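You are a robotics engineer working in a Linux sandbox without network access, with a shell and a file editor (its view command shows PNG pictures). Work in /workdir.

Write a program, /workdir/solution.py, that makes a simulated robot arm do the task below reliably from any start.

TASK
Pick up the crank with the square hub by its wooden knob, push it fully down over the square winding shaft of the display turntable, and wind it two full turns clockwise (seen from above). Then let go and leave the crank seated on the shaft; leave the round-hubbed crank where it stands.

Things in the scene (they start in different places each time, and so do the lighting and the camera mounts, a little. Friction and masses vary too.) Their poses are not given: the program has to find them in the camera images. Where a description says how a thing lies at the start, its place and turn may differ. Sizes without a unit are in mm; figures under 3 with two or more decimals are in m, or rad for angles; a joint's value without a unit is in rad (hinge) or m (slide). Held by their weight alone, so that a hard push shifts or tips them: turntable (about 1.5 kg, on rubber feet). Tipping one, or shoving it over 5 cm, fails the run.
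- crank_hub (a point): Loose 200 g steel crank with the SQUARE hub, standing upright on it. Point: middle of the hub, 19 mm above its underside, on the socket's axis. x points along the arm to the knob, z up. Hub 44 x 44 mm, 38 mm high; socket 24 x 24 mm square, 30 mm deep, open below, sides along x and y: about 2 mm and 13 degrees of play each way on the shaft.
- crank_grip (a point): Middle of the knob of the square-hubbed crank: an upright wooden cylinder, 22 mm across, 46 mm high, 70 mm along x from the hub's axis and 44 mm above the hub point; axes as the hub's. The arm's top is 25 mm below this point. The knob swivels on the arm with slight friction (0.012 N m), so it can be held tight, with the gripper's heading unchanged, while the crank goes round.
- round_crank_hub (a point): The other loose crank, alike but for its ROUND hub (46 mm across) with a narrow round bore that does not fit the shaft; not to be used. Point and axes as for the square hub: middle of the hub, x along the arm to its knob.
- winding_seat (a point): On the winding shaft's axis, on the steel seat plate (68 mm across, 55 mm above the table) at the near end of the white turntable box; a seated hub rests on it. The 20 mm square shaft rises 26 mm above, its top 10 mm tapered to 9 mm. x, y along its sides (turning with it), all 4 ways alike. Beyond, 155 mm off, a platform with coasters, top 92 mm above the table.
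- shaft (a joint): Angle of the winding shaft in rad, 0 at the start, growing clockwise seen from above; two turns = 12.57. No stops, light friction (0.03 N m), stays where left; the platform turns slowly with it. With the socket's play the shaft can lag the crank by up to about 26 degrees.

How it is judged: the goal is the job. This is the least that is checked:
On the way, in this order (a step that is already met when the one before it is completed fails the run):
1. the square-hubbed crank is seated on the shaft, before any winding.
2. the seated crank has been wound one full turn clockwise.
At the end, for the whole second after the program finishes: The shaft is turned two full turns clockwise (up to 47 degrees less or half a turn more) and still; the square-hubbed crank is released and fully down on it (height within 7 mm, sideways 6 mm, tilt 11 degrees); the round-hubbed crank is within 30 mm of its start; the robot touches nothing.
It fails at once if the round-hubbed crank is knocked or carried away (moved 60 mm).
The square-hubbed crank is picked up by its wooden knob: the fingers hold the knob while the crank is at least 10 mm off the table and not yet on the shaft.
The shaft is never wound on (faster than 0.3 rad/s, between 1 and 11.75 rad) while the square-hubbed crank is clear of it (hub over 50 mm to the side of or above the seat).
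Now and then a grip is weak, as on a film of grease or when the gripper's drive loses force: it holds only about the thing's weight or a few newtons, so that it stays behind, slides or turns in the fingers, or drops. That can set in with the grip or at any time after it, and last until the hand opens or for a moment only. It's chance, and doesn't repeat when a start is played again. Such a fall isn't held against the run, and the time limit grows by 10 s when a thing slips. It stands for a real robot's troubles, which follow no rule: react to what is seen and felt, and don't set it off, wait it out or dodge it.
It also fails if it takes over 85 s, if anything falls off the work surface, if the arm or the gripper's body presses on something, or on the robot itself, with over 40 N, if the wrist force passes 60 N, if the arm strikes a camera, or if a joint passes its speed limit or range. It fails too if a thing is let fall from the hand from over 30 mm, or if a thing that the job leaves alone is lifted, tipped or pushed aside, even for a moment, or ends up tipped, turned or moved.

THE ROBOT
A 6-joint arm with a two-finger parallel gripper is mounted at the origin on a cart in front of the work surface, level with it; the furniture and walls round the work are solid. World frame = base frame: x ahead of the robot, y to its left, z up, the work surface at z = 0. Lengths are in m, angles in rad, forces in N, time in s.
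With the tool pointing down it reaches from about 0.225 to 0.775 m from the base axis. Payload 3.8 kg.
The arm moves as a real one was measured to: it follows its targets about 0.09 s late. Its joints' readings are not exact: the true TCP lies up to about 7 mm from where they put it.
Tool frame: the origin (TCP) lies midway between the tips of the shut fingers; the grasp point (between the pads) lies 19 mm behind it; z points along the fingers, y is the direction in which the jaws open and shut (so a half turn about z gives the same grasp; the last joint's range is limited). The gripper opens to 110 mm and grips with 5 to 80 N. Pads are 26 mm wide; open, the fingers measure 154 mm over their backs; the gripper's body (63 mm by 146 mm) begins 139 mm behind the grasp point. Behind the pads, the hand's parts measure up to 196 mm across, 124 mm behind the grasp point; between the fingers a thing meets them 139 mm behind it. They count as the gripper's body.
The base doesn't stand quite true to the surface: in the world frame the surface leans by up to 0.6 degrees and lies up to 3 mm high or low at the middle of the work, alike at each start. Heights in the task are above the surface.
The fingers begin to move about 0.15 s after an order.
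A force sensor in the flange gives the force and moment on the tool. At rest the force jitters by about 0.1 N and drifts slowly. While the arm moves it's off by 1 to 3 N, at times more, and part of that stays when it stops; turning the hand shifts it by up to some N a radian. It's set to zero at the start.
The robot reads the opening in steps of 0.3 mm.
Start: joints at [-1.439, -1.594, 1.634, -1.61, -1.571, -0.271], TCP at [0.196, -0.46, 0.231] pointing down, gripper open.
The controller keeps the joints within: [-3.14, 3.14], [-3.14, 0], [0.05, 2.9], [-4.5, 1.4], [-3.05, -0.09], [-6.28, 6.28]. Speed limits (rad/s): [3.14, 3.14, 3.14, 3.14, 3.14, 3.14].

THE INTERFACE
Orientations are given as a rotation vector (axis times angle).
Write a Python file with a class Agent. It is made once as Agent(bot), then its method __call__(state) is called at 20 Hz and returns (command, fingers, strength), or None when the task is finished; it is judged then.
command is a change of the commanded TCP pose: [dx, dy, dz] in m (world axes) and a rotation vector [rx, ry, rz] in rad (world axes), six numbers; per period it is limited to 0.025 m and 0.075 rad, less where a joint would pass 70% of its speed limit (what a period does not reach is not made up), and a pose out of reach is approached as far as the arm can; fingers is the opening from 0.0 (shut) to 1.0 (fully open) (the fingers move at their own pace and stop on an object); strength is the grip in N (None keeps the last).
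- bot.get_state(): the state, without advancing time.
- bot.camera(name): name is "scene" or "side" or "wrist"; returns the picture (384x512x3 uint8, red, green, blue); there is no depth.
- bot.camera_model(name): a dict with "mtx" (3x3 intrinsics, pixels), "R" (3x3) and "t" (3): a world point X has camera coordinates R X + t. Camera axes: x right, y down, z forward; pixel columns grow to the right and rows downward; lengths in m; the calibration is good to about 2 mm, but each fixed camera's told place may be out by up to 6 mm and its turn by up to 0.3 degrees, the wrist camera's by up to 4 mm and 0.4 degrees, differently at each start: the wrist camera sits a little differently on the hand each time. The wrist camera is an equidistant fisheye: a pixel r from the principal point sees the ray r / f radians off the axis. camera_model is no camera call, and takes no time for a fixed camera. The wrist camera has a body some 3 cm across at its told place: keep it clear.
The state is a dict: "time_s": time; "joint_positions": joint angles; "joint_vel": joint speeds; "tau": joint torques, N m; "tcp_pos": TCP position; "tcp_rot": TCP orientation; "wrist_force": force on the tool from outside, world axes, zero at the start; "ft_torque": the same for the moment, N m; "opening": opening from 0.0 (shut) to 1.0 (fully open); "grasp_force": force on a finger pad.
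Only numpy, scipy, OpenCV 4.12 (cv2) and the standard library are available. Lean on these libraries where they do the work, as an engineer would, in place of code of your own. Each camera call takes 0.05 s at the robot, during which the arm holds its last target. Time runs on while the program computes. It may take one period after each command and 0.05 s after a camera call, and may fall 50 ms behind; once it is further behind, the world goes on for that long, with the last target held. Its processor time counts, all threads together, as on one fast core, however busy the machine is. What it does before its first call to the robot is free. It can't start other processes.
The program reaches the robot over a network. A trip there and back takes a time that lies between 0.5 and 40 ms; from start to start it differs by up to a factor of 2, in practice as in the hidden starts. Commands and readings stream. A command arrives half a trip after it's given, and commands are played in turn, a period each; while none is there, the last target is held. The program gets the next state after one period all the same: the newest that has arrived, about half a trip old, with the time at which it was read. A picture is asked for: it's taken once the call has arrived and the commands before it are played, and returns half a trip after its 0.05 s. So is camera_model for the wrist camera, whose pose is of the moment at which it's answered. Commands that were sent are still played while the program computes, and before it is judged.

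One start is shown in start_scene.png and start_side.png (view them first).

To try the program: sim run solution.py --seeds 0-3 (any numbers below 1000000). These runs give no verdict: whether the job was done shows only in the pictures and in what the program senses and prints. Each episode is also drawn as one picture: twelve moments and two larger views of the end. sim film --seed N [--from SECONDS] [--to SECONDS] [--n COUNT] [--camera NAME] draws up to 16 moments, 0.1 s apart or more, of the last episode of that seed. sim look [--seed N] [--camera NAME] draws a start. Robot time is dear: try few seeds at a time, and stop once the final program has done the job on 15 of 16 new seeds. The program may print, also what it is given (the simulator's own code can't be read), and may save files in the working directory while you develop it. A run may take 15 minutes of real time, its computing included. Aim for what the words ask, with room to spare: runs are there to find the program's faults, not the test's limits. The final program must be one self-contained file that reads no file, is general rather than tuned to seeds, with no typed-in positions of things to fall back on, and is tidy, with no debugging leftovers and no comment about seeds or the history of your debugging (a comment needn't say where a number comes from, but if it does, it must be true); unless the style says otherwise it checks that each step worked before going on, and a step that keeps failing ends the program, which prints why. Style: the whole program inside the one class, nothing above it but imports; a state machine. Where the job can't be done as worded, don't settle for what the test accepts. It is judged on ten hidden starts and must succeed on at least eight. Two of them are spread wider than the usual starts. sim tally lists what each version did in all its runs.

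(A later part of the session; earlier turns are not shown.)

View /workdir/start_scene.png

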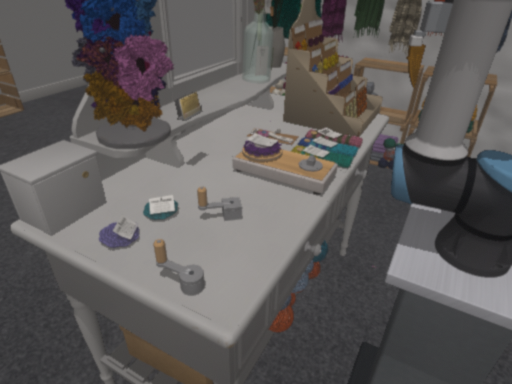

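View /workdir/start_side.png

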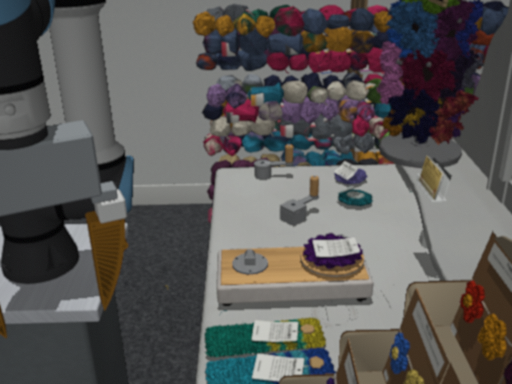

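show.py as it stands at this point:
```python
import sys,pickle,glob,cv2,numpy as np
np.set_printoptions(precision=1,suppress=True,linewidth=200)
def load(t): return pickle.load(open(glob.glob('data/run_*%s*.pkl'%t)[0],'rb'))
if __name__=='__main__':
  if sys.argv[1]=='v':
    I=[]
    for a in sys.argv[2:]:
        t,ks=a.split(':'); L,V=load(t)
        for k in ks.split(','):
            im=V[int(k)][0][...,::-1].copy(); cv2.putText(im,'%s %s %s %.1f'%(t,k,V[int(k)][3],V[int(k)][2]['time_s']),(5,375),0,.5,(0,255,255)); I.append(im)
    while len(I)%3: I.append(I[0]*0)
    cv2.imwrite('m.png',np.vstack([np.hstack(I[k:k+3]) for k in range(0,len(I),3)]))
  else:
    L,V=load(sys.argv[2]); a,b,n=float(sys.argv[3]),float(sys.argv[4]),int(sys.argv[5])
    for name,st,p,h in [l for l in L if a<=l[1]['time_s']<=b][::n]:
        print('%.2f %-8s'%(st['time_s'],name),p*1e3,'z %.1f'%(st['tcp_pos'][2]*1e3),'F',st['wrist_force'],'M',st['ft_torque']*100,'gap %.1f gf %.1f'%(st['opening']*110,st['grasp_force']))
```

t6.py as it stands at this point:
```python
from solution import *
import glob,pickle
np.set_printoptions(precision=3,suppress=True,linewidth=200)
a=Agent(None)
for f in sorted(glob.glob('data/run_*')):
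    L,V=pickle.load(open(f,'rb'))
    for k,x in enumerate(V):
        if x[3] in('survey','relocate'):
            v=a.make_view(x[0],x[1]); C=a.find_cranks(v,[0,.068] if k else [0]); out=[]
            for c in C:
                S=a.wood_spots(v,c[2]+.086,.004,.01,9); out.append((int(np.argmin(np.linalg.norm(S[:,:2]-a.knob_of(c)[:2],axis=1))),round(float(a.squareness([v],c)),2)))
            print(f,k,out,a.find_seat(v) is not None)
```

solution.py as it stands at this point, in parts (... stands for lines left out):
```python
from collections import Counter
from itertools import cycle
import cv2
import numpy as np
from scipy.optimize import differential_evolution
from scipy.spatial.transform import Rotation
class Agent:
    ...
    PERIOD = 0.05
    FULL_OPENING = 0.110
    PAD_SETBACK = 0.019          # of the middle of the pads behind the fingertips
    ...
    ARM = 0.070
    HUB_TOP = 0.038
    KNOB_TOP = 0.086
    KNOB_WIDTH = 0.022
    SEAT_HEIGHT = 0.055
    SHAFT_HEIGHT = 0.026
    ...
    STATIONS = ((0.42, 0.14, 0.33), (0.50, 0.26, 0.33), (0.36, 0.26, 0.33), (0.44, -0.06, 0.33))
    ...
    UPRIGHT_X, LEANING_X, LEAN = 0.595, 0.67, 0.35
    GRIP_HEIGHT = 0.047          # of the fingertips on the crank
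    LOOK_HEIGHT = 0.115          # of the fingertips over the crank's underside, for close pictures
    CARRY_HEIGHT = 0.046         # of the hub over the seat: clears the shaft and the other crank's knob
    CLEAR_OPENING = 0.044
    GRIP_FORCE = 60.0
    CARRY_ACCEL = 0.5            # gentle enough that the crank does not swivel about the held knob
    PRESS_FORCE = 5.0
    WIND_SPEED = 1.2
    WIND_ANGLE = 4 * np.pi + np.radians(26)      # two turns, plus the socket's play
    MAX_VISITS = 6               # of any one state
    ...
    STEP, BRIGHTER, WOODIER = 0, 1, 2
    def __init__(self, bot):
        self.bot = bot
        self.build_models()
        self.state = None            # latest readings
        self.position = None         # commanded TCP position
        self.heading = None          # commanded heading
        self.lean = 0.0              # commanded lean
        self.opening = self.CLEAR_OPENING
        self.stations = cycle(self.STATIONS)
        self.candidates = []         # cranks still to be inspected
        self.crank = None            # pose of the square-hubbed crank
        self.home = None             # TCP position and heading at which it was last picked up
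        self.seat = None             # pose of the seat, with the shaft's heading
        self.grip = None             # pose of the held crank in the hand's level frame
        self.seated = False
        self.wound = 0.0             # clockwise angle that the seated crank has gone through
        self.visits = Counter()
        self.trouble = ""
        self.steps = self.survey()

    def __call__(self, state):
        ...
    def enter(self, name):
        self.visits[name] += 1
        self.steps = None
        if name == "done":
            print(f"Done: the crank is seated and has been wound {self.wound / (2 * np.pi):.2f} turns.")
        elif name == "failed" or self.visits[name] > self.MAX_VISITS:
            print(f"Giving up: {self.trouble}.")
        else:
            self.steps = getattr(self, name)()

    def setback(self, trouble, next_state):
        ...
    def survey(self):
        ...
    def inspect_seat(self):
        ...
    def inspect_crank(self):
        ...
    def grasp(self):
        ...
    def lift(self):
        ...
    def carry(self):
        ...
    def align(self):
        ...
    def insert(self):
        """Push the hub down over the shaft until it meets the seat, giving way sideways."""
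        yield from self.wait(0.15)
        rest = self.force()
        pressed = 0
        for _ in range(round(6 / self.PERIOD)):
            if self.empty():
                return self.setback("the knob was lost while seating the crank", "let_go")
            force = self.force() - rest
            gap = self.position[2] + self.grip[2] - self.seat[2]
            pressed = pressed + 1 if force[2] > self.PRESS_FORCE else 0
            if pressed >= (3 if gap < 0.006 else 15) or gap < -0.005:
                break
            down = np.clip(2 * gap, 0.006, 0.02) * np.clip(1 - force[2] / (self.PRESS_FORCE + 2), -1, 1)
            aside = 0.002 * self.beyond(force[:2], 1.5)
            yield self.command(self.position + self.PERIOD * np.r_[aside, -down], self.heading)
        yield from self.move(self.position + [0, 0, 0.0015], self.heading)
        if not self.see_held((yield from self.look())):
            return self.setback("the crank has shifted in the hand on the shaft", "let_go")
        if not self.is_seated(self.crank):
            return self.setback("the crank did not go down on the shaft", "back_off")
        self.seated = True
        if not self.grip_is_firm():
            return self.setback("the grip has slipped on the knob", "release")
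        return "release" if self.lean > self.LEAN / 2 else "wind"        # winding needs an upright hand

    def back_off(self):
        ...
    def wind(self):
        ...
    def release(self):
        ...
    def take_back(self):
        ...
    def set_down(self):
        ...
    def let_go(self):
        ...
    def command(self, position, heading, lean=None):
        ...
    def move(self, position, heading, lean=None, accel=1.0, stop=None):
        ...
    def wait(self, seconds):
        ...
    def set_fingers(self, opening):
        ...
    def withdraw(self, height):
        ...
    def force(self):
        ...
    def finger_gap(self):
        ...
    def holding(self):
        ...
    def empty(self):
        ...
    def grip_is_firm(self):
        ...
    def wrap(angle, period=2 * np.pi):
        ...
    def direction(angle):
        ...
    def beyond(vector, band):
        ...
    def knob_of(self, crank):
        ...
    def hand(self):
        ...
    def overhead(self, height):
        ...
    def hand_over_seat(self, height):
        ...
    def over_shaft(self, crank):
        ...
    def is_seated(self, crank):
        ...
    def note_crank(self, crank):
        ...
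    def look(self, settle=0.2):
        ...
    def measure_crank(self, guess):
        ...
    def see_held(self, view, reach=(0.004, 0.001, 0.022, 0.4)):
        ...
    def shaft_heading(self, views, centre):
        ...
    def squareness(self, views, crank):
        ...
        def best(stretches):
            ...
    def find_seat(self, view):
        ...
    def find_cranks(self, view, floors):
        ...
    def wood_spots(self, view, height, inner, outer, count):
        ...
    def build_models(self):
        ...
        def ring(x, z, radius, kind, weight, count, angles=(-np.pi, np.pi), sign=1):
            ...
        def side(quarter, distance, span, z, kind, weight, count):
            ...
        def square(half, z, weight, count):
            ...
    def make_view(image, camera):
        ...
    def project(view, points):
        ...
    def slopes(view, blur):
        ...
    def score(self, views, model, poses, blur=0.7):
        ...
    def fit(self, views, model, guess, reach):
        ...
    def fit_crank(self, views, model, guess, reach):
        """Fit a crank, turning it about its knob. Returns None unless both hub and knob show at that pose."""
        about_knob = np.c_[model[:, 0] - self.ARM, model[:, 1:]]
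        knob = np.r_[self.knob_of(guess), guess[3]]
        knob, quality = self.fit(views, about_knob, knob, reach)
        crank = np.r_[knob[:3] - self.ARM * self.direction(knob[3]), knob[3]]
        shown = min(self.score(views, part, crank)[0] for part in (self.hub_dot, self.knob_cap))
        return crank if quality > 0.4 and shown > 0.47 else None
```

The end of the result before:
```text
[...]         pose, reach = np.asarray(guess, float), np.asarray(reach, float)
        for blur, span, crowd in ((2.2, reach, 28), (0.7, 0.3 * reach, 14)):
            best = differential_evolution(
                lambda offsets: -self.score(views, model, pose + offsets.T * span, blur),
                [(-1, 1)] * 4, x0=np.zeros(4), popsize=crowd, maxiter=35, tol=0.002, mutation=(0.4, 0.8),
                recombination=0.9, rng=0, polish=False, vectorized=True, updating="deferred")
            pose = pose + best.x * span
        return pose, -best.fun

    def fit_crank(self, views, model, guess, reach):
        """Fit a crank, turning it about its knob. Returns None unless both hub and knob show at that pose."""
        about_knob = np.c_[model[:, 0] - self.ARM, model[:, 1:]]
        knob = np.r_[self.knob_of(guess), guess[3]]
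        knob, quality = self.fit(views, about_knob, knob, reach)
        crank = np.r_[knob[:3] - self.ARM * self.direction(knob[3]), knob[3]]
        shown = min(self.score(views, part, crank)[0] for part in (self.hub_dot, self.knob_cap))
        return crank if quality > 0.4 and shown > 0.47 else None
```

```bash
cd /workdir; python3 - <<'E'
s=open('solution.py').read()
def rep(a,b):
    global s
    assert s.count(a)==1,a
    s=s.replace(a,b)
rep('elif name == "failed" or self.visits[name]','elif self.visits[name]')
rep('''        if not self.is_seated(self.crank):
            return self.setback("the crank did not go down on the shaft", "back_off")
        self.seated = True
''','''        self.seated = self.is_seated(self.crank)
        if not self.seated:
            return self.setback("the crank did not go down on the shaft", "back_off")
''')
rep("        self.visits = Counter()\n","        self.visits = Counter(survey=1)\n")
open('solution.py','w').write(s)
E
sim run solution.py --seeds 100-107 2>&1 | tee final1.txt | grep -v printed
```

```text
seed 100: ran (36.04 s, 1.36 s of it while the program computed)
  peaks (forces smoothed over 0.04 s; joint_speed as a share of its limit): {'wrist_N': 4.63, 'joint_speed': 0.39}
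    Done: the crank is seated and has been wound 2.07 turns.
seed 101: ran (35.53 s, 1.3 s of it while the program computed)
  peaks (forces smoothed over 0.04 s; joint_speed as a share of its limit): {'wrist_N': 6.22, 'joint_speed': 0.58}
    Done: the crank is seated and has been wound 2.07 turns.
seed 102: ran (66.4 s, 3.36 s of it while the program computed)
  peaks (forces smoothed over 0.04 s; joint_speed as a share of its limit): {'wrist_N': 5.17, 'joint_speed': 0.39}
    15.4 s: the crank does not show in the hand
    46.5 s: the crank still has to be wound further
    Done: the crank is seated and has been wound 2.07 turns.
seed 103: ran (34.61 s, 1.07 s of it while the program computed)
  peaks (forces smoothed over 0.04 s; joint_speed as a share of its limit): {'wrist_N': 4.34, 'joint_speed': 0.39}
    Done: the crank is seated and has been wound 2.07 turns.
seed 104: ran (34.59 s, 1.21 s of it while the program computed)
  peaks (forces smoothed over 0.04 s; joint_speed as a share of its limit): {'wrist_N': 5.55, 'joint_speed': 0.39}
    Done: the crank is seated and has been wound 2.07 turns.
seed 105: ran (34.63 s, 1.11 s of it while the program computed)
  peaks (forces smoothed over 0.04 s; joint_speed as a share of its limit): {'wrist_N': 4.67, 'joint_speed': 0.39}
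    Done: the crank is seated and has been wound 2.07 turns.
seed 106: ran (35.81 s, 1.28 s of it while the program computed)
  peaks (forces smoothed over 0.04 s; joint_speed as a share of its limit): {'wrist_N': 4.37, 'joint_speed': 0.39}
    Done: the crank is seated and has been wound 2.07 turns.
seed 107: ran (36.64 s, 0.66 s of it while the program computed)
  peaks (forces smoothed over 0.04 s; joint_speed as a share of its limit): {'wrist_N': 4.38, 'joint_speed': 0.39}
    Done: the crank is seated and has been wound 2.07 turns.
seed 100 drawn, picture: /workdir/pics/film_44_100.png
seed 101 drawn, picture: /workdir/pics/film_44_101.png
seed 102 drawn, picture: /workdir/pics/film_44_102.png
seed 103 drawn, picture: /workdir/pics/film_44_103.png
seed 104 drawn, picture: /workdir/pics/film_44_104.png
seed 105 drawn, picture: /workdir/pics/film_44_105.png
seed 106 drawn, picture: /workdir/pics/film_44_106.png
seed 107 drawn, picture: /workdir/pics/film_44_107.png
8 run
```

```bash
cd /workdir; sim film --seed 102 --from 12.5 --to 15.6 --n 6 --camera wrist
```

View /workdir/pics/film_44_102.png

```text
picture: /workdir/pics/part_2_102.png
```

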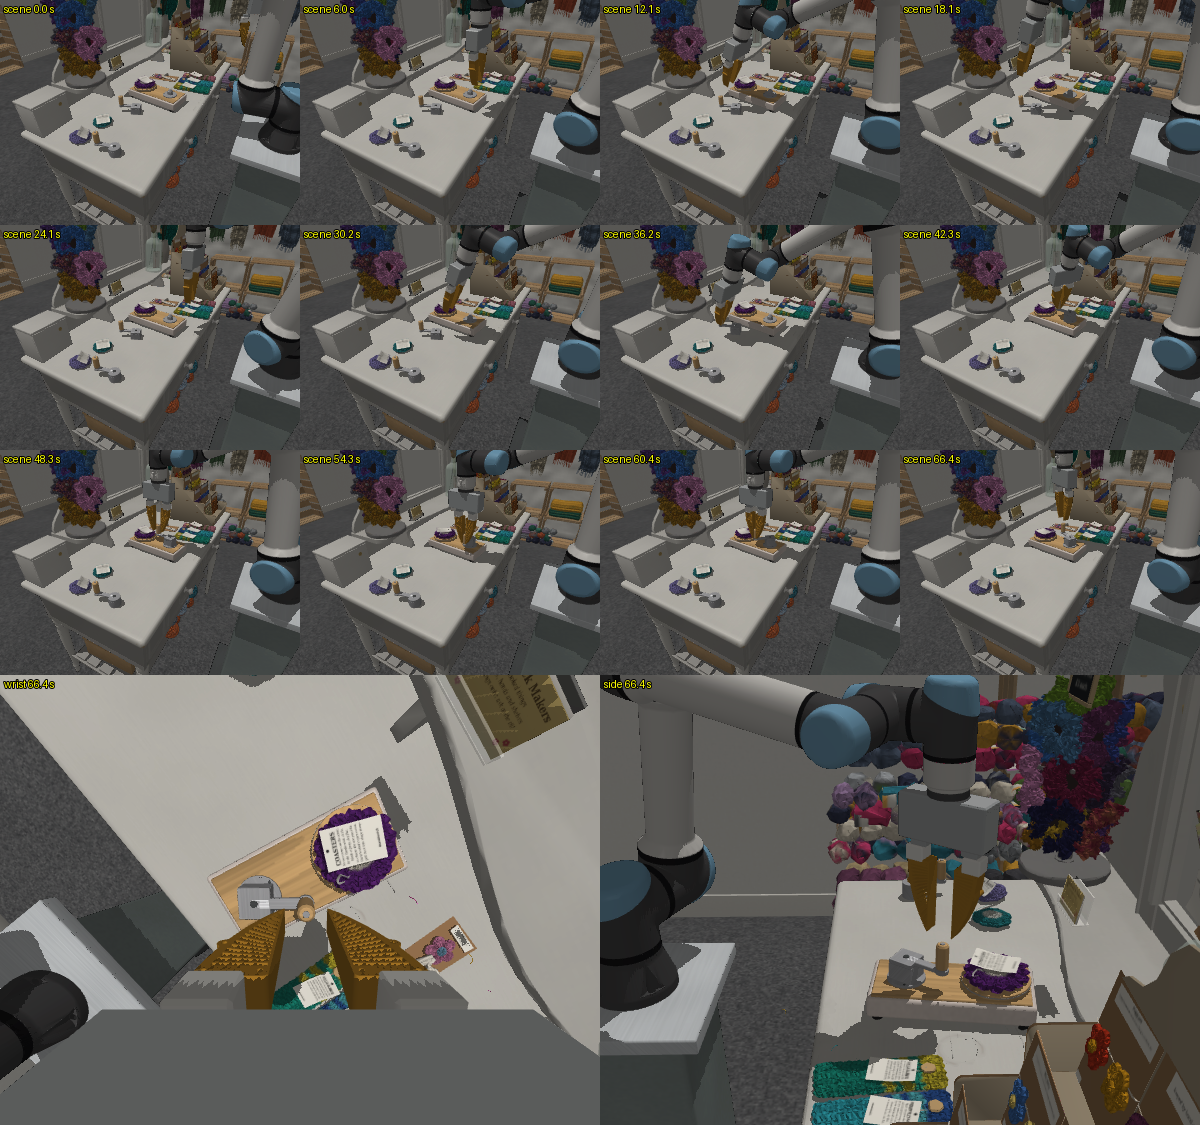

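```bash
cd /workdir; (cat solution.py devtail.py; cat <<'E'
Dev=Agent
class Agent(Dev):
    def enter(s,n):
        super().enter(n)
        if n in('let_go','carry'): s.steps=None
E
) > short.py; sim run short.py --seeds 102 | tee log4.txt | cut -c1-140; T=$(grep -oE "inspect_seat [0-9_]+" log4.txt | cut -d' ' -f2); echo $T; python3 show.py v $T:3,4,5; python3 -c "
import cv2; im=cv2.imread('m.png'); cv2.imwrite('m.png',cv2.resize(im[60:300,1024+150:1024+400],None,fx=4,fy=4,interpolation=cv2.INTER_CUBIC))"
```

View /workdir/m.png

```text
seed 102: ran (17.3 s, 1.34 s of it while the program computed)
  peaks (forces smoothed over 0.04 s; joint_speed as a share of its limit): {'wrist_N': 1.5, 'joint_speed': 0.39}
  printed:
         v0 plate [ 0.5013 -0.0574  0.0607  0.    ] q 0.71
         v0 crank [0.6075 0.0881 0.0084 0.3861] q 0.65 dot 0.77 cap 0.69 sq 0.39
         v0 crank [0.5263 0.3605 0.0016 0.1904] q 0.68 dot 0.84 cap 0.66 sq -0.62
    3.0 -> inspect_seat 071740_419 gap 44.0 gf 0  
         v2 plate [ 0.5008 -0.0589  0.0562  0.    ] q 0.70
    6.8 -> inspect_crank  gap 44.0 gf 0 seat [ 0.5008 -0.0589  0.0562 -1.7279] 
         v4 crank [0.6071 0.0884 0.0021 0.3773] q 0.63 dot 0.76 cap 0.68 sq 0.35
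    13.3 -> grasp  gap 44.0 gf 0  
         v5 NO crank q 0.44
    15.9 s: the crank does not show in the hand
    15.9 -> let_go  gap 18.5 gf 60  
seed 102 drawn, picture: /workdir/pics/film_45_102.png
1 run
071740_419
```

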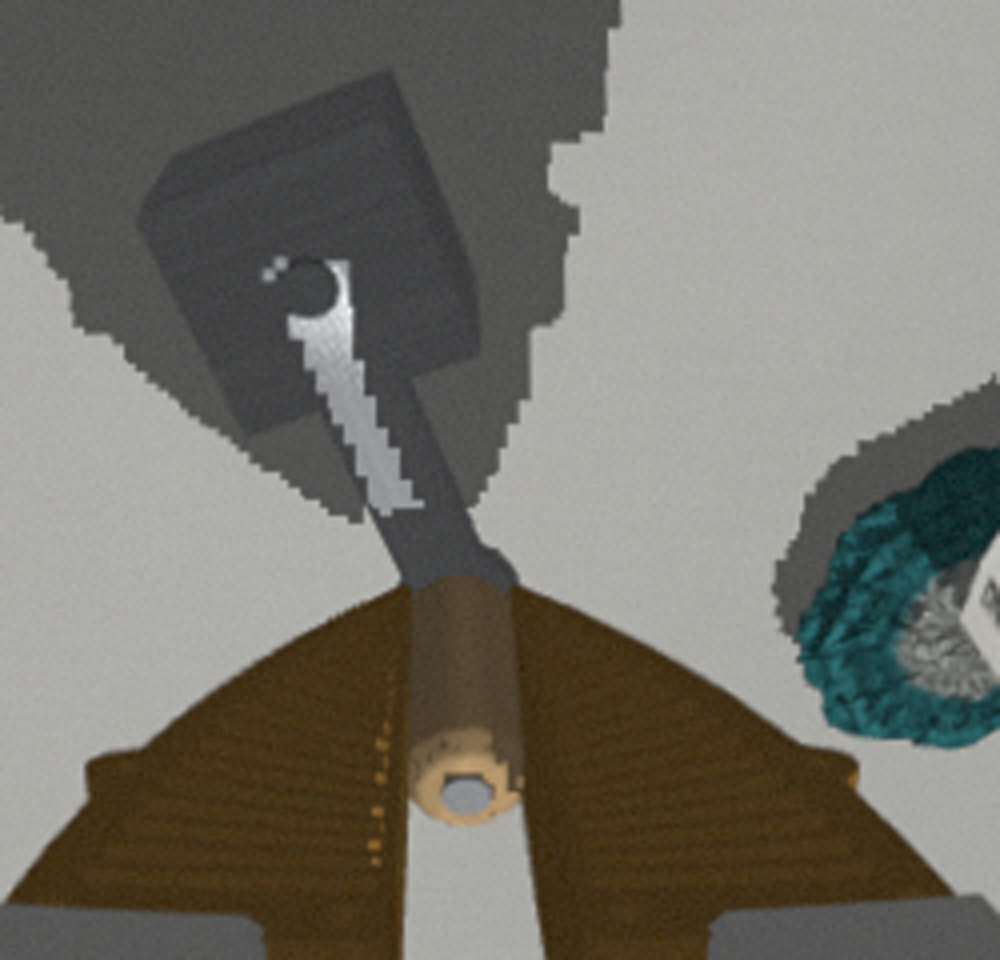

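```bash
cd /workdir; cat > t8.py <<'E'
from solution import *
import glob,pickle
np.set_printoptions(precision=2,suppress=True,linewidth=200)
class A(Agent):
    def fit_crank(s,views,model,guess,reach):
        ak=np.c_[model[:,0]-s.ARM,model[:,1:]]; k,q=s.fit(views,ak,np.r_[s.knob_of(guess),guess[3]],reach)
        c=np.r_[k[:3]-s.ARM*s.direction(k[3]),k[3]]
        s.r=[q]+[s.score(views,m,c)[0] for m in (s.hub_dot,s.knob_cap,s.square_hub)]; return c
a=A(None); a.state={'opening':.17}; T=[];F=[]
for f in sorted(glob.glob('data/run_*')):
    L,V=pickle.load(open(f,'rb'))
    if '0635' in f or '0637' in f: continue
    for i,x in enumerate(V):
        if x[3]=='grasp':
            W=[a.make_view(v[0],v[1]) for v in V[i-2:i]]; ks=[j for j in range(i) if V[j][3]=='survey'][-1]
            a.position,a.heading=x[4:6]; v=a.make_view(x[0],x[1]); R=[]
            for rel in np.arange(8)*np.pi/4:
                a.grip=np.r_[np.array([0,0,-.047])-.07*a.direction(rel),rel]; a.see_held(v,(.008,.005,.022,.42)); R.append((a.r,a.grip))
            R.sort(key=lambda r:-r[0][0]); T.append(R[0][0]); F+=[r for r,g in R[1:] if abs(a.wrap(g[3]-R[0][1][3]))>.3]
            if R[0][0][0]<.52: print(f,np.array(R[0][0]))
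T=np.array(T);F=np.array(F); print(len(T),T.min(0),np.median(T,0)); print(len(F),F.max(0),np.percentile(F,95,axis=0)); print(F[np.argsort(-F[:,0])[:6]])
E
python3 t8.py
```

```text
data/run_071740_419.pkl [0.44 0.43 0.66 0.47]
30 [0.44 0.43 0.64 0.45] [0.57 0.78 0.69 0.52]
207 [0.42 0.74 0.72 0.32] [0.33 0.27 0.72 0.26]
[[0.42 0.74 0.67 0.1 ]
 [0.36 0.65 0.56 0.07]
 [0.34 0.2  0.7  0.31]
 [0.34 0.23 0.71 0.26]
 [0.34 0.25 0.68 0.2 ]
 [0.34 0.23 0.68 0.23]]
```

```bash
cd /workdir; python3 - <<'E'
s=open('solution.py').read()
a=s.index("        shown = min(")
s=s[:a]+'''        cap, dot, outline = (self.score(views, part, crank)[0]
                             for part in (self.knob_cap, self.hub_dot, self.square_hub))
        hub_shows = dot > 0.47 or outline > 0.38         # a shadow's edge can spoil either
        return crank if quality > 0.37 and cap > 0.42 and hub_shows else None
'''
open('solution.py','w').write(s)
E
python3 t6.py | awk '{$1="";print}' | tr '\n' ';'; echo; sim run solution.py --seeds 102,200-215 2>&1 | tee final2.txt | grep -vE "printed|drawn"
```

```text
 0 [(0, -0.38), (1, 0.34)] True; 0 [(1, -0.5), (0, 0.35)] True; 0 [(0, -0.47), (1, 0.36)] True; 0 [(1, 0.43), (1, -0.44)] True; 0 [(0, -0.48), (0, 0.39)] True; 0 [(1, -0.45), (0, 0.36)] True; 0 [(1, -0.51), (0, 0.39)] True; 0 [(1, 0.29), (0, -0.34)] True; 0 [(0, -0.43), (0, 0.3)] True; 0 [(0, -0.45), (1, 0.38)] True; 0 [(0, -0.47), (1, 0.36)] True; 7 [(1, -0.47), (0, 0.3)] True; 0 [(1, -0.45), (0, 0.36)] True; 7 [(0, 0.39), (1, -0.42)] True; 0 [(1, 0.43), (1, -0.44)] True; 7 [(0, 0.48), (1, -0.36)] True; 0 [(0, -0.48), (0, 0.39)] True; 7 [(1, -0.49), (0, 0.4)] False; 0 [(1, 0.29), (0, -0.34)] True; 7 [(0, -0.32)] True; 0 [(1, 0.43), (1, -0.44)] True; 7 [] True; 0 [(0, -0.48), (0, 0.39)] True; 7 [(1, 0.28), (0, -0.44)] True; 0 [(0, -0.47), (1, 0.36)] True; 7 [(0, 0.3), (1, -0.47)] True; 0 [(1, -0.56), (1, 0.38)] True; 7 [(1, -0.58), (0, 0.44)] True; 0 [(1, -0.5), (0, 0.27)] True; 9 [(1, -0.49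), (0, 0.48)] True; 10 [(1, -0.38), (0, 0.39)] False; 11 [(1, -0.34), (0, 0.41)] True; 12 [(0, 0.46), (3, -0.49)] True; 0 [(1, 0.39), (1, -0.54)] True; 0 [(0, -0.47), (1, 0.36)] True; 0 [(1, -0.51), (0, 0.34)] True; 8 [(1, -0.51), (0, 0.49)] True; 0 [(0, -0.48)] True; 1 [(1, 0.46), (0, -0.54)] True; 0 [(1, -0.5), (0, 0.36)] True; 0 [(0, 0.25), (1, -0.58)] True; 0 [(1, -0.5), (0, 0.36)] True; 8 [(1, -0.5), (0, 0.36)] True; 0 [(0, -0.47), (1, 0.36)] True; 7 [(1, -0.47), (1, 0.38)] True; 0 [(1, -0.62), (0, 0.39)] True;
seed 102: ran (47.87 s, 2.74 s of it while the program computed)
  peaks (forces smoothed over 0.04 s; joint_speed as a share of its limit): {'wrist_N': 4.56, 'joint_speed': 0.39}
    28.2 s: the crank still has to be wound further
    Done: the crank is seated and has been wound 2.07 turns.
seed 200: ran (36.23 s, 1.59 s of it while the program computed)
  peaks (forces smoothed over 0.04 s; joint_speed as a share of its limit): {'wrist_N': 4.5, 'joint_speed': 0.61}
    Done: the crank is seated and has been wound 2.07 turns.
seed 201: ran (35.55 s, 1.52 s of it while the program computed)
  peaks (forces smoothed over 0.04 s; joint_speed as a share of its limit): {'wrist_N': 4.58, 'joint_speed': 0.45}
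    Done: the crank is seated and has been wound 2.07 turns.
seed 202: ran (36.74 s, 1.52 s of it while the program computed)
  peaks (forces smoothed over 0.04 s; joint_speed as a share of its limit): {'wrist_N': 5.98, 'joint_speed': 0.39}
    Done: the crank is seated and has been wound 2.07 turns.
seed 203: ran (45.71 s, 1.72 s of it while the program computed)
  peaks (forces smoothed over 0.04 s; joint_speed as a share of its limit): {'wrist_N': 6.77, 'joint_speed': 0.4}
    26.1 s: the crank still has to be wound further
    Done: the crank is seated and has been wound 2.07 turns.
seed 204: ran (34.71 s, 1.38 s of it while the program computed)
  peaks (forces smoothed over 0.04 s; joint_speed as a share of its limit): {'wrist_N': 5.22, 'joint_speed': 0.52}
    Done: the crank is seated and has been wound 2.07 turns.
seed 205: ran (35.62 s, 1.59 s of it while the program computed)
  peaks (forces smoothed over 0.04 s; joint_speed as a share of its limit): {'wrist_N': 4.74, 'joint_speed': 0.39}
    Done: the crank is seated and has been wound 2.07 turns.
seed 206: ran (36.2 s, 1.52 s of it while the program computed)
  peaks (forces smoothed over 0.04 s; joint_speed as a share of its limit): {'wrist_N': 5.05, 'joint_speed': 0.39}
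    Done: the crank is seated and has been wound 2.07 turns.
seed 207: ran (35.45 s, 1.27 s of it while the program computed)
  peaks (forces smoothed over 0.04 s; joint_speed as a share of its limit): {'wrist_N': 3.66, 'joint_speed': 0.39}
    Done: the crank is seated and has been wound 2.07 turns.
seed 208: ran (35.78 s, 1.31 s of it while the program computed)
  peaks (forces smoothed over 0.04 s; joint_speed as a share of its limit): {'wrist_N': 5.58, 'joint_speed': 0.48}
    Done: the crank is seated and has been wound 2.07 turns.
seed 209: ran (36.72 s, 1.35 s of it while the program computed)
  peaks (forces smoothed over 0.04 s; joint_speed as a share of its limit): {'wrist_N': 4.69, 'joint_speed': 0.39}
    Done: the crank is seated and has been wound 2.07 turns.
seed 210: ran (35.88 s, 1.4 s of it while the program computed)
  peaks (forces smoothed over 0.04 s; joint_speed as a share of its limit): {'wrist_N': 3.87, 'joint_speed': 0.4}
    Done: the crank is seated and has been wound 2.07 turns.
seed 211: ran (34.85 s, 1.22 s of it while the program computed)
  peaks (forces smoothed over 0.04 s; joint_speed as a share of its limit): {'wrist_N': 5.49, 'joint_speed': 0.48}
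    Done: the crank is seated and has been wound 2.07 turns.
seed 212: ran (35.88 s, 0.9 s of it while the program computed)
  peaks (forces smoothed over 0.04 s; joint_speed as a share of its limit): {'wrist_N': 3.99, 'joint_speed': 0.62}
    Done: the crank is seated and has been wound 2.07 turns.
seed 213: ran (36.18 s, 1.46 s of it while the program computed)
  peaks (forces smoothed over 0.04 s; joint_speed as a share of its limit): {'wrist_N': 4.96, 'joint_speed': 0.39}
    Done: the crank is seated and has been wound 2.07 turns.
seed 214: ran (34.02 s, 0.49 s of it while the program computed)
  peaks (forces smoothed over 0.04 s; joint_speed as a share of its limit): {'wrist_N': 4.52, 'joint_speed': 0.39}
    Done: the crank is seated and has been wound 2.07 turns.
seed 215: ran (35.01 s, 0.57 s of it while the program computed)
  peaks (forces smoothed over 0.04 s; joint_speed as a share of its limit): {'wrist_N': 5.13, 'joint_speed': 0.39}
    Done: the crank is seated and has been wound 2.07 turns.
17 run
```

```bash
cd /workdir; python3 - <<'E'
import cv2,numpy as np,re
F=re.findall(r'seed (2\d\d) drawn, picture: (\S+)',open('final2.txt').read())
A=[];B=[]
for s,f in F:
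    im=cv2.imread(f); e=im[850:1070,810:1110].copy(); e=cv2.resize(e,None,fx=1.5,fy=1.5,interpolation=cv2.INTER_CUBIC); cv2.putText(e,s,(3,320),0,.7,(0,0,255),2); A.append(e)
    B.append(cv2.resize(np.hstack([im[70:190,60:220],im[520:640,960:1120]]),None,fx=1.5,fy=1.5,interpolation=cv2.INTER_CUBIC))
g=lambda A:np.vstack([np.hstack(A[k:k+4]) for k in range(0,16,4)])
cv2.imwrite('m.png',g(A)); cv2.imwrite('m2.png',g(B))
E
sim tally; awk 'length>120' solution.py; python3 -m py_compile solution.py
```

View /workdir/m.png

View /workdir/m2.png

```text
versions 1-7: 25 runs
version 8, fault_B.py: 1 runs, on seeds 11; peak wrist force 64 N, highest fall 0 mm, largest shift of a thing to be left alone 0 mm
version 9, fault_C.py: 1 runs, on seeds 12; peak wrist force 6 N, highest fall 0 mm, largest shift of a thing to be left alone 7 mm
version 10, fault_D.py: 1 runs, on seeds 13; peak wrist force 8 N, highest fall 0 mm, largest shift of a thing to be left alone 7 mm
version 11, fault_E.py: 1 runs, on seeds 4; peak wrist force 8 N, highest fall 0 mm, largest shift of a thing to be left alone 7 mm
version 12, fault_F.py: 1 runs, on seeds 15; peak wrist force 7 N, highest fall 6 mm, largest shift of a thing to be left alone 7 mm
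version 13, probe2.py: 1 runs, on seeds 11; peak wrist force 3 N, highest fall 0 mm, largest shift of a thing to be left alone 0 mm
version 14, dev.py: 3 runs, on seeds 1,11,16; peak wrist force 7 N, highest fall 0 mm, largest shift of a thing to be left alone 7 mm
version 15, fault_B.py: 1 runs, on seeds 1; peak wrist force 8 N, highest fall 10 mm, largest shift of a thing to be left alone 7 mm
version 16, fault_E.py: 1 runs, on seeds 4; peak wrist force 4 N, highest fall 43 mm, largest shift of a thing to be left alone 7 mm
version 17, solution.py: 8 runs, on seeds 100-107; peak wrist force 6 N, highest fall 0 mm, largest shift of a thing to be left alone 7 mm
version 18, short.py: 1 runs, on seeds 102; peak wrist force 2 N, highest fall 0 mm, largest shift of a thing to be left alone 0 mm
version 19, solution.py as it stands: 17 runs, on seeds 102,200-215; peak wrist force 7 N, highest fall 0 mm, largest shift of a thing to be left alone 7 mm
```

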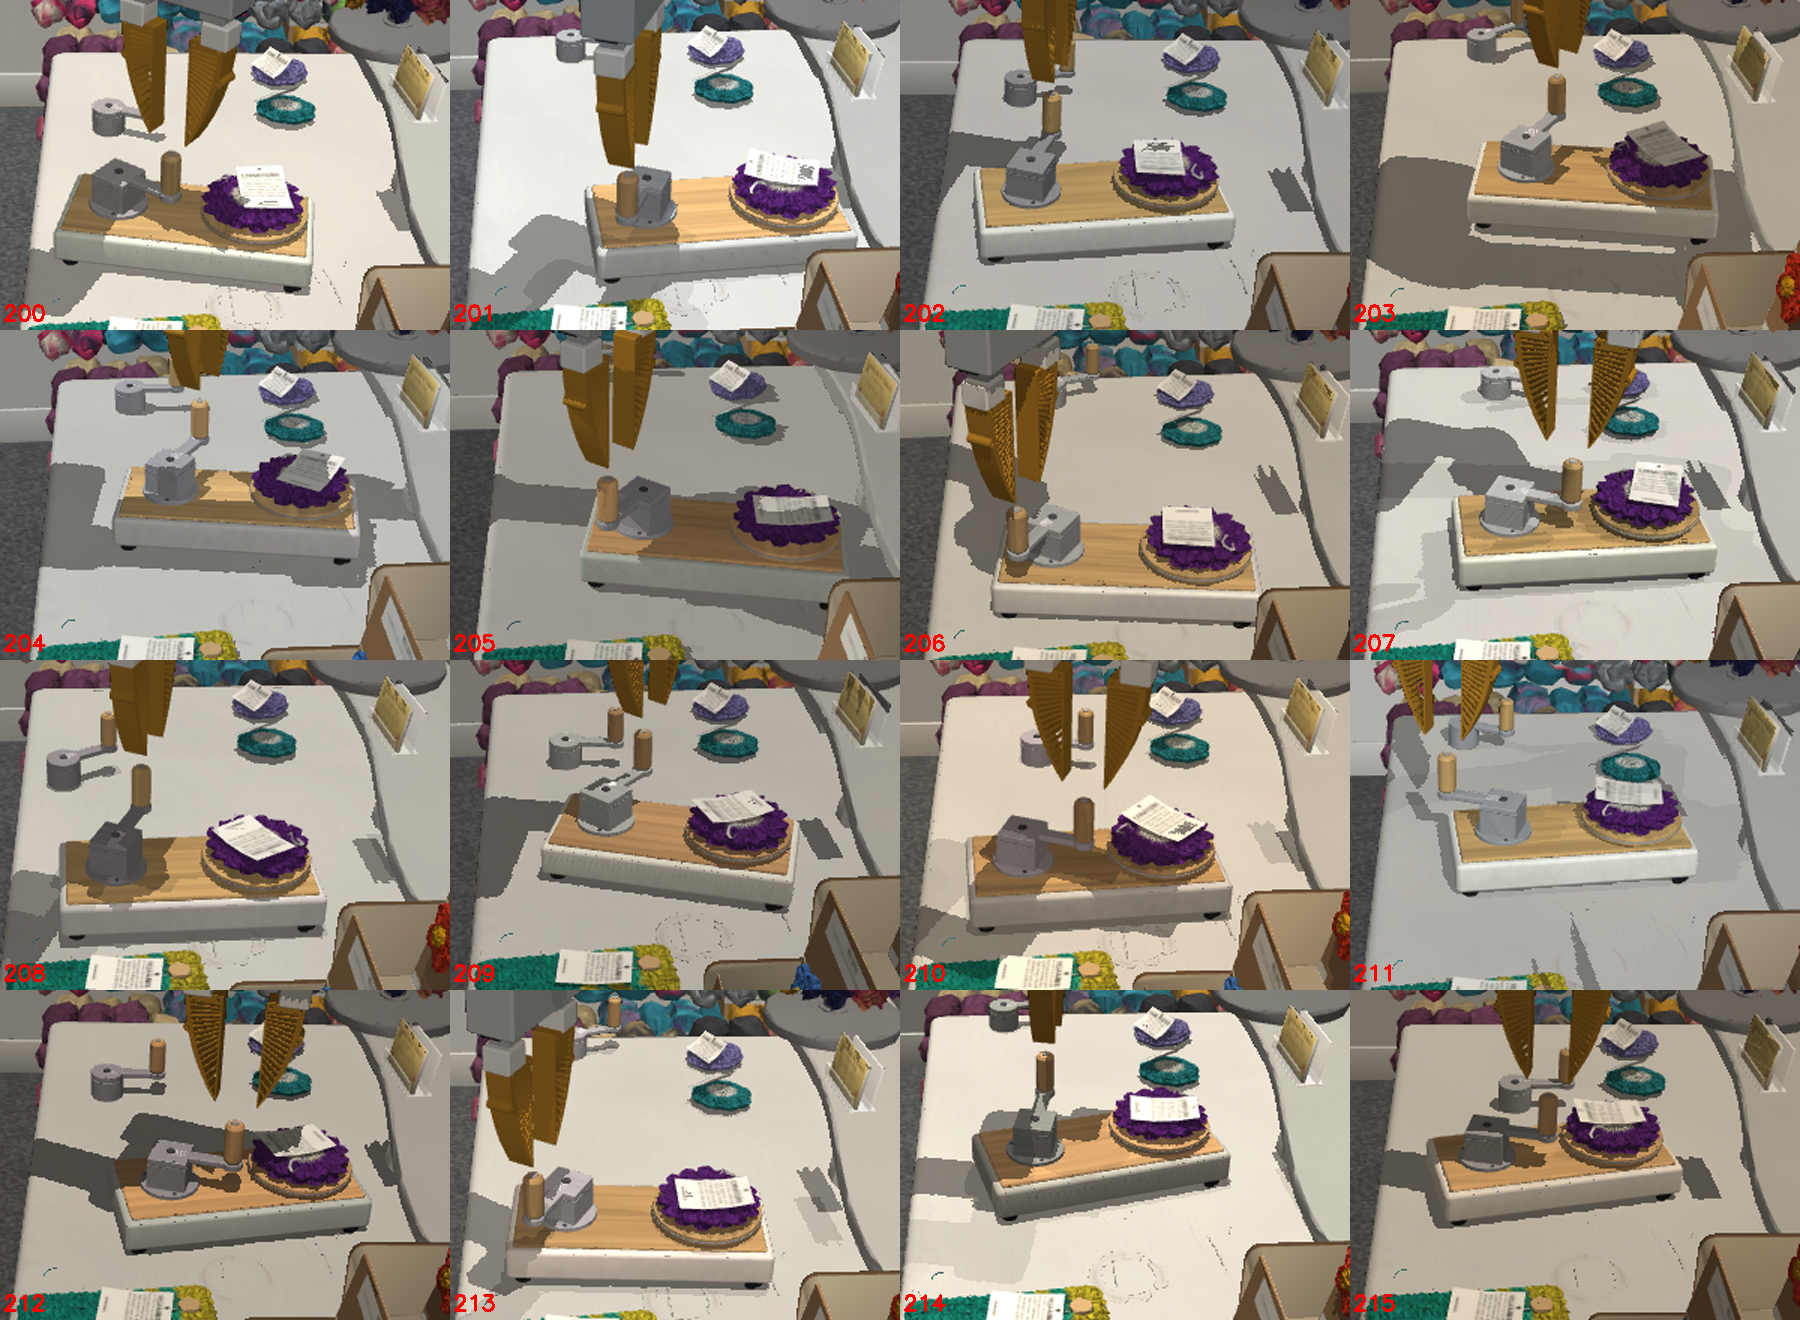

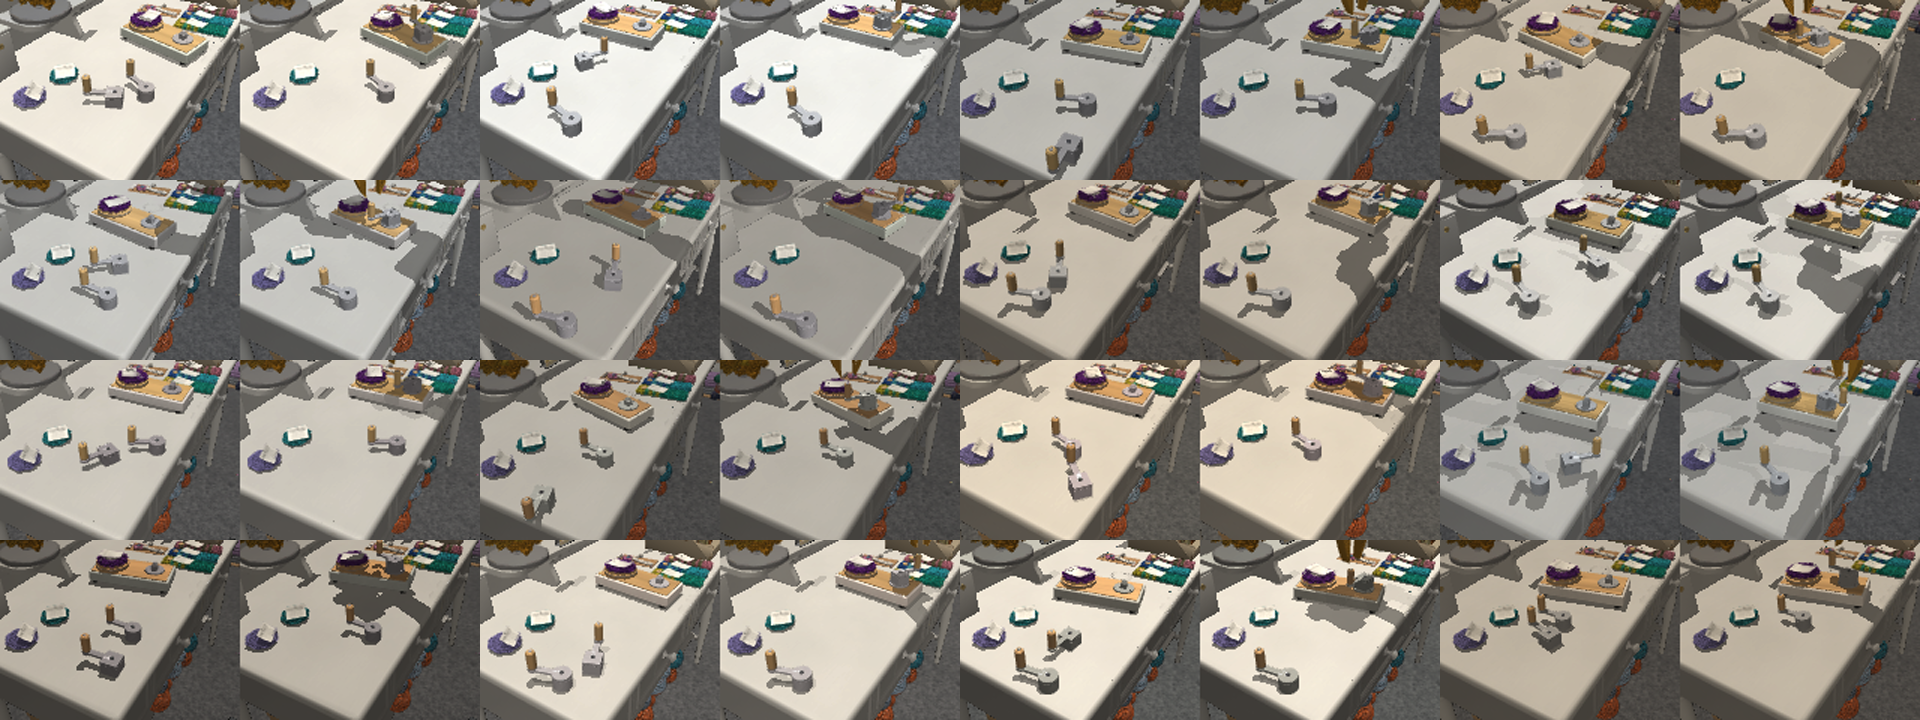

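```bash
cd /workdir; cat > t9.py <<'E'
from solution import *
from show import load
np.set_printoptions(precision=4,suppress=True)
a=Agent(None); L,V=load('064534_4')
for k in (0,9):
    v=a.make_view(*V[k][:2]); print(V[k][2]['tcp_pos'],a.fit([v],a.deck,[.439,.044,.062,-.19],[.006,.006,0,.06]))
A,B=V[0][0],V[9][0]
top=np.hstack([A[:210],B[:210],np.clip(cv2.absdiff(A,B).astype(int)*3,0,255).astype(np.uint8)[:210]])[...,::-1]
R=[]
for s in (200,207,212):
    im=cv2.imread('pics/film_62_%d.png'%s) if False else cv2.imread(__import__('glob').glob('pics/film_*_%d.png'%s)[0])
    x,y=im[20:225,0:300],im[470:675,900:1200]
    R.append(cv2.resize(np.clip(cv2.absdiff(x,y).astype(int)*4,0,255).astype(np.uint8),(512,350)))
cv2.imwrite('m.png',np.vstack([top,np.hstack(R)]))
E
python3 t9.py
```

View /workdir/m.png

```text
[0.42 0.14 0.33] (array([ 0.4394,  0.0453,  0.062 , -0.2007]), np.float64(0.6289931610226631))
[0.42 0.14 0.33] (array([ 0.4395,  0.0453,  0.062 , -0.2013]), np.float64(0.6306241273880006))
```

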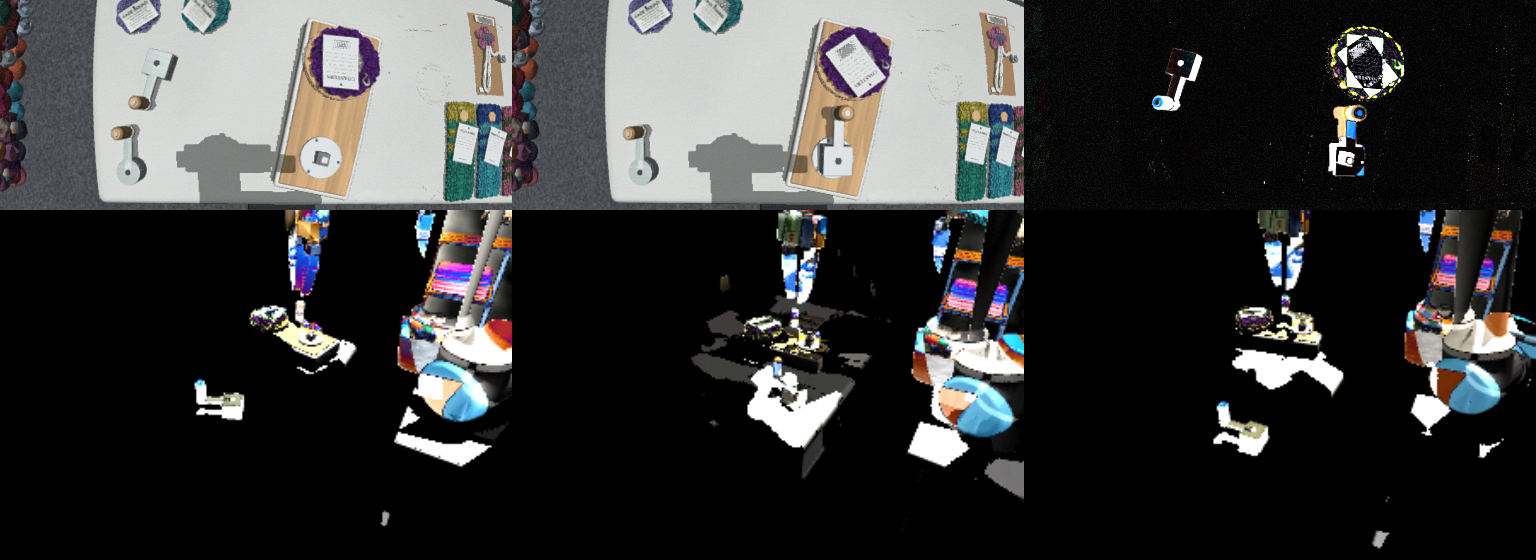

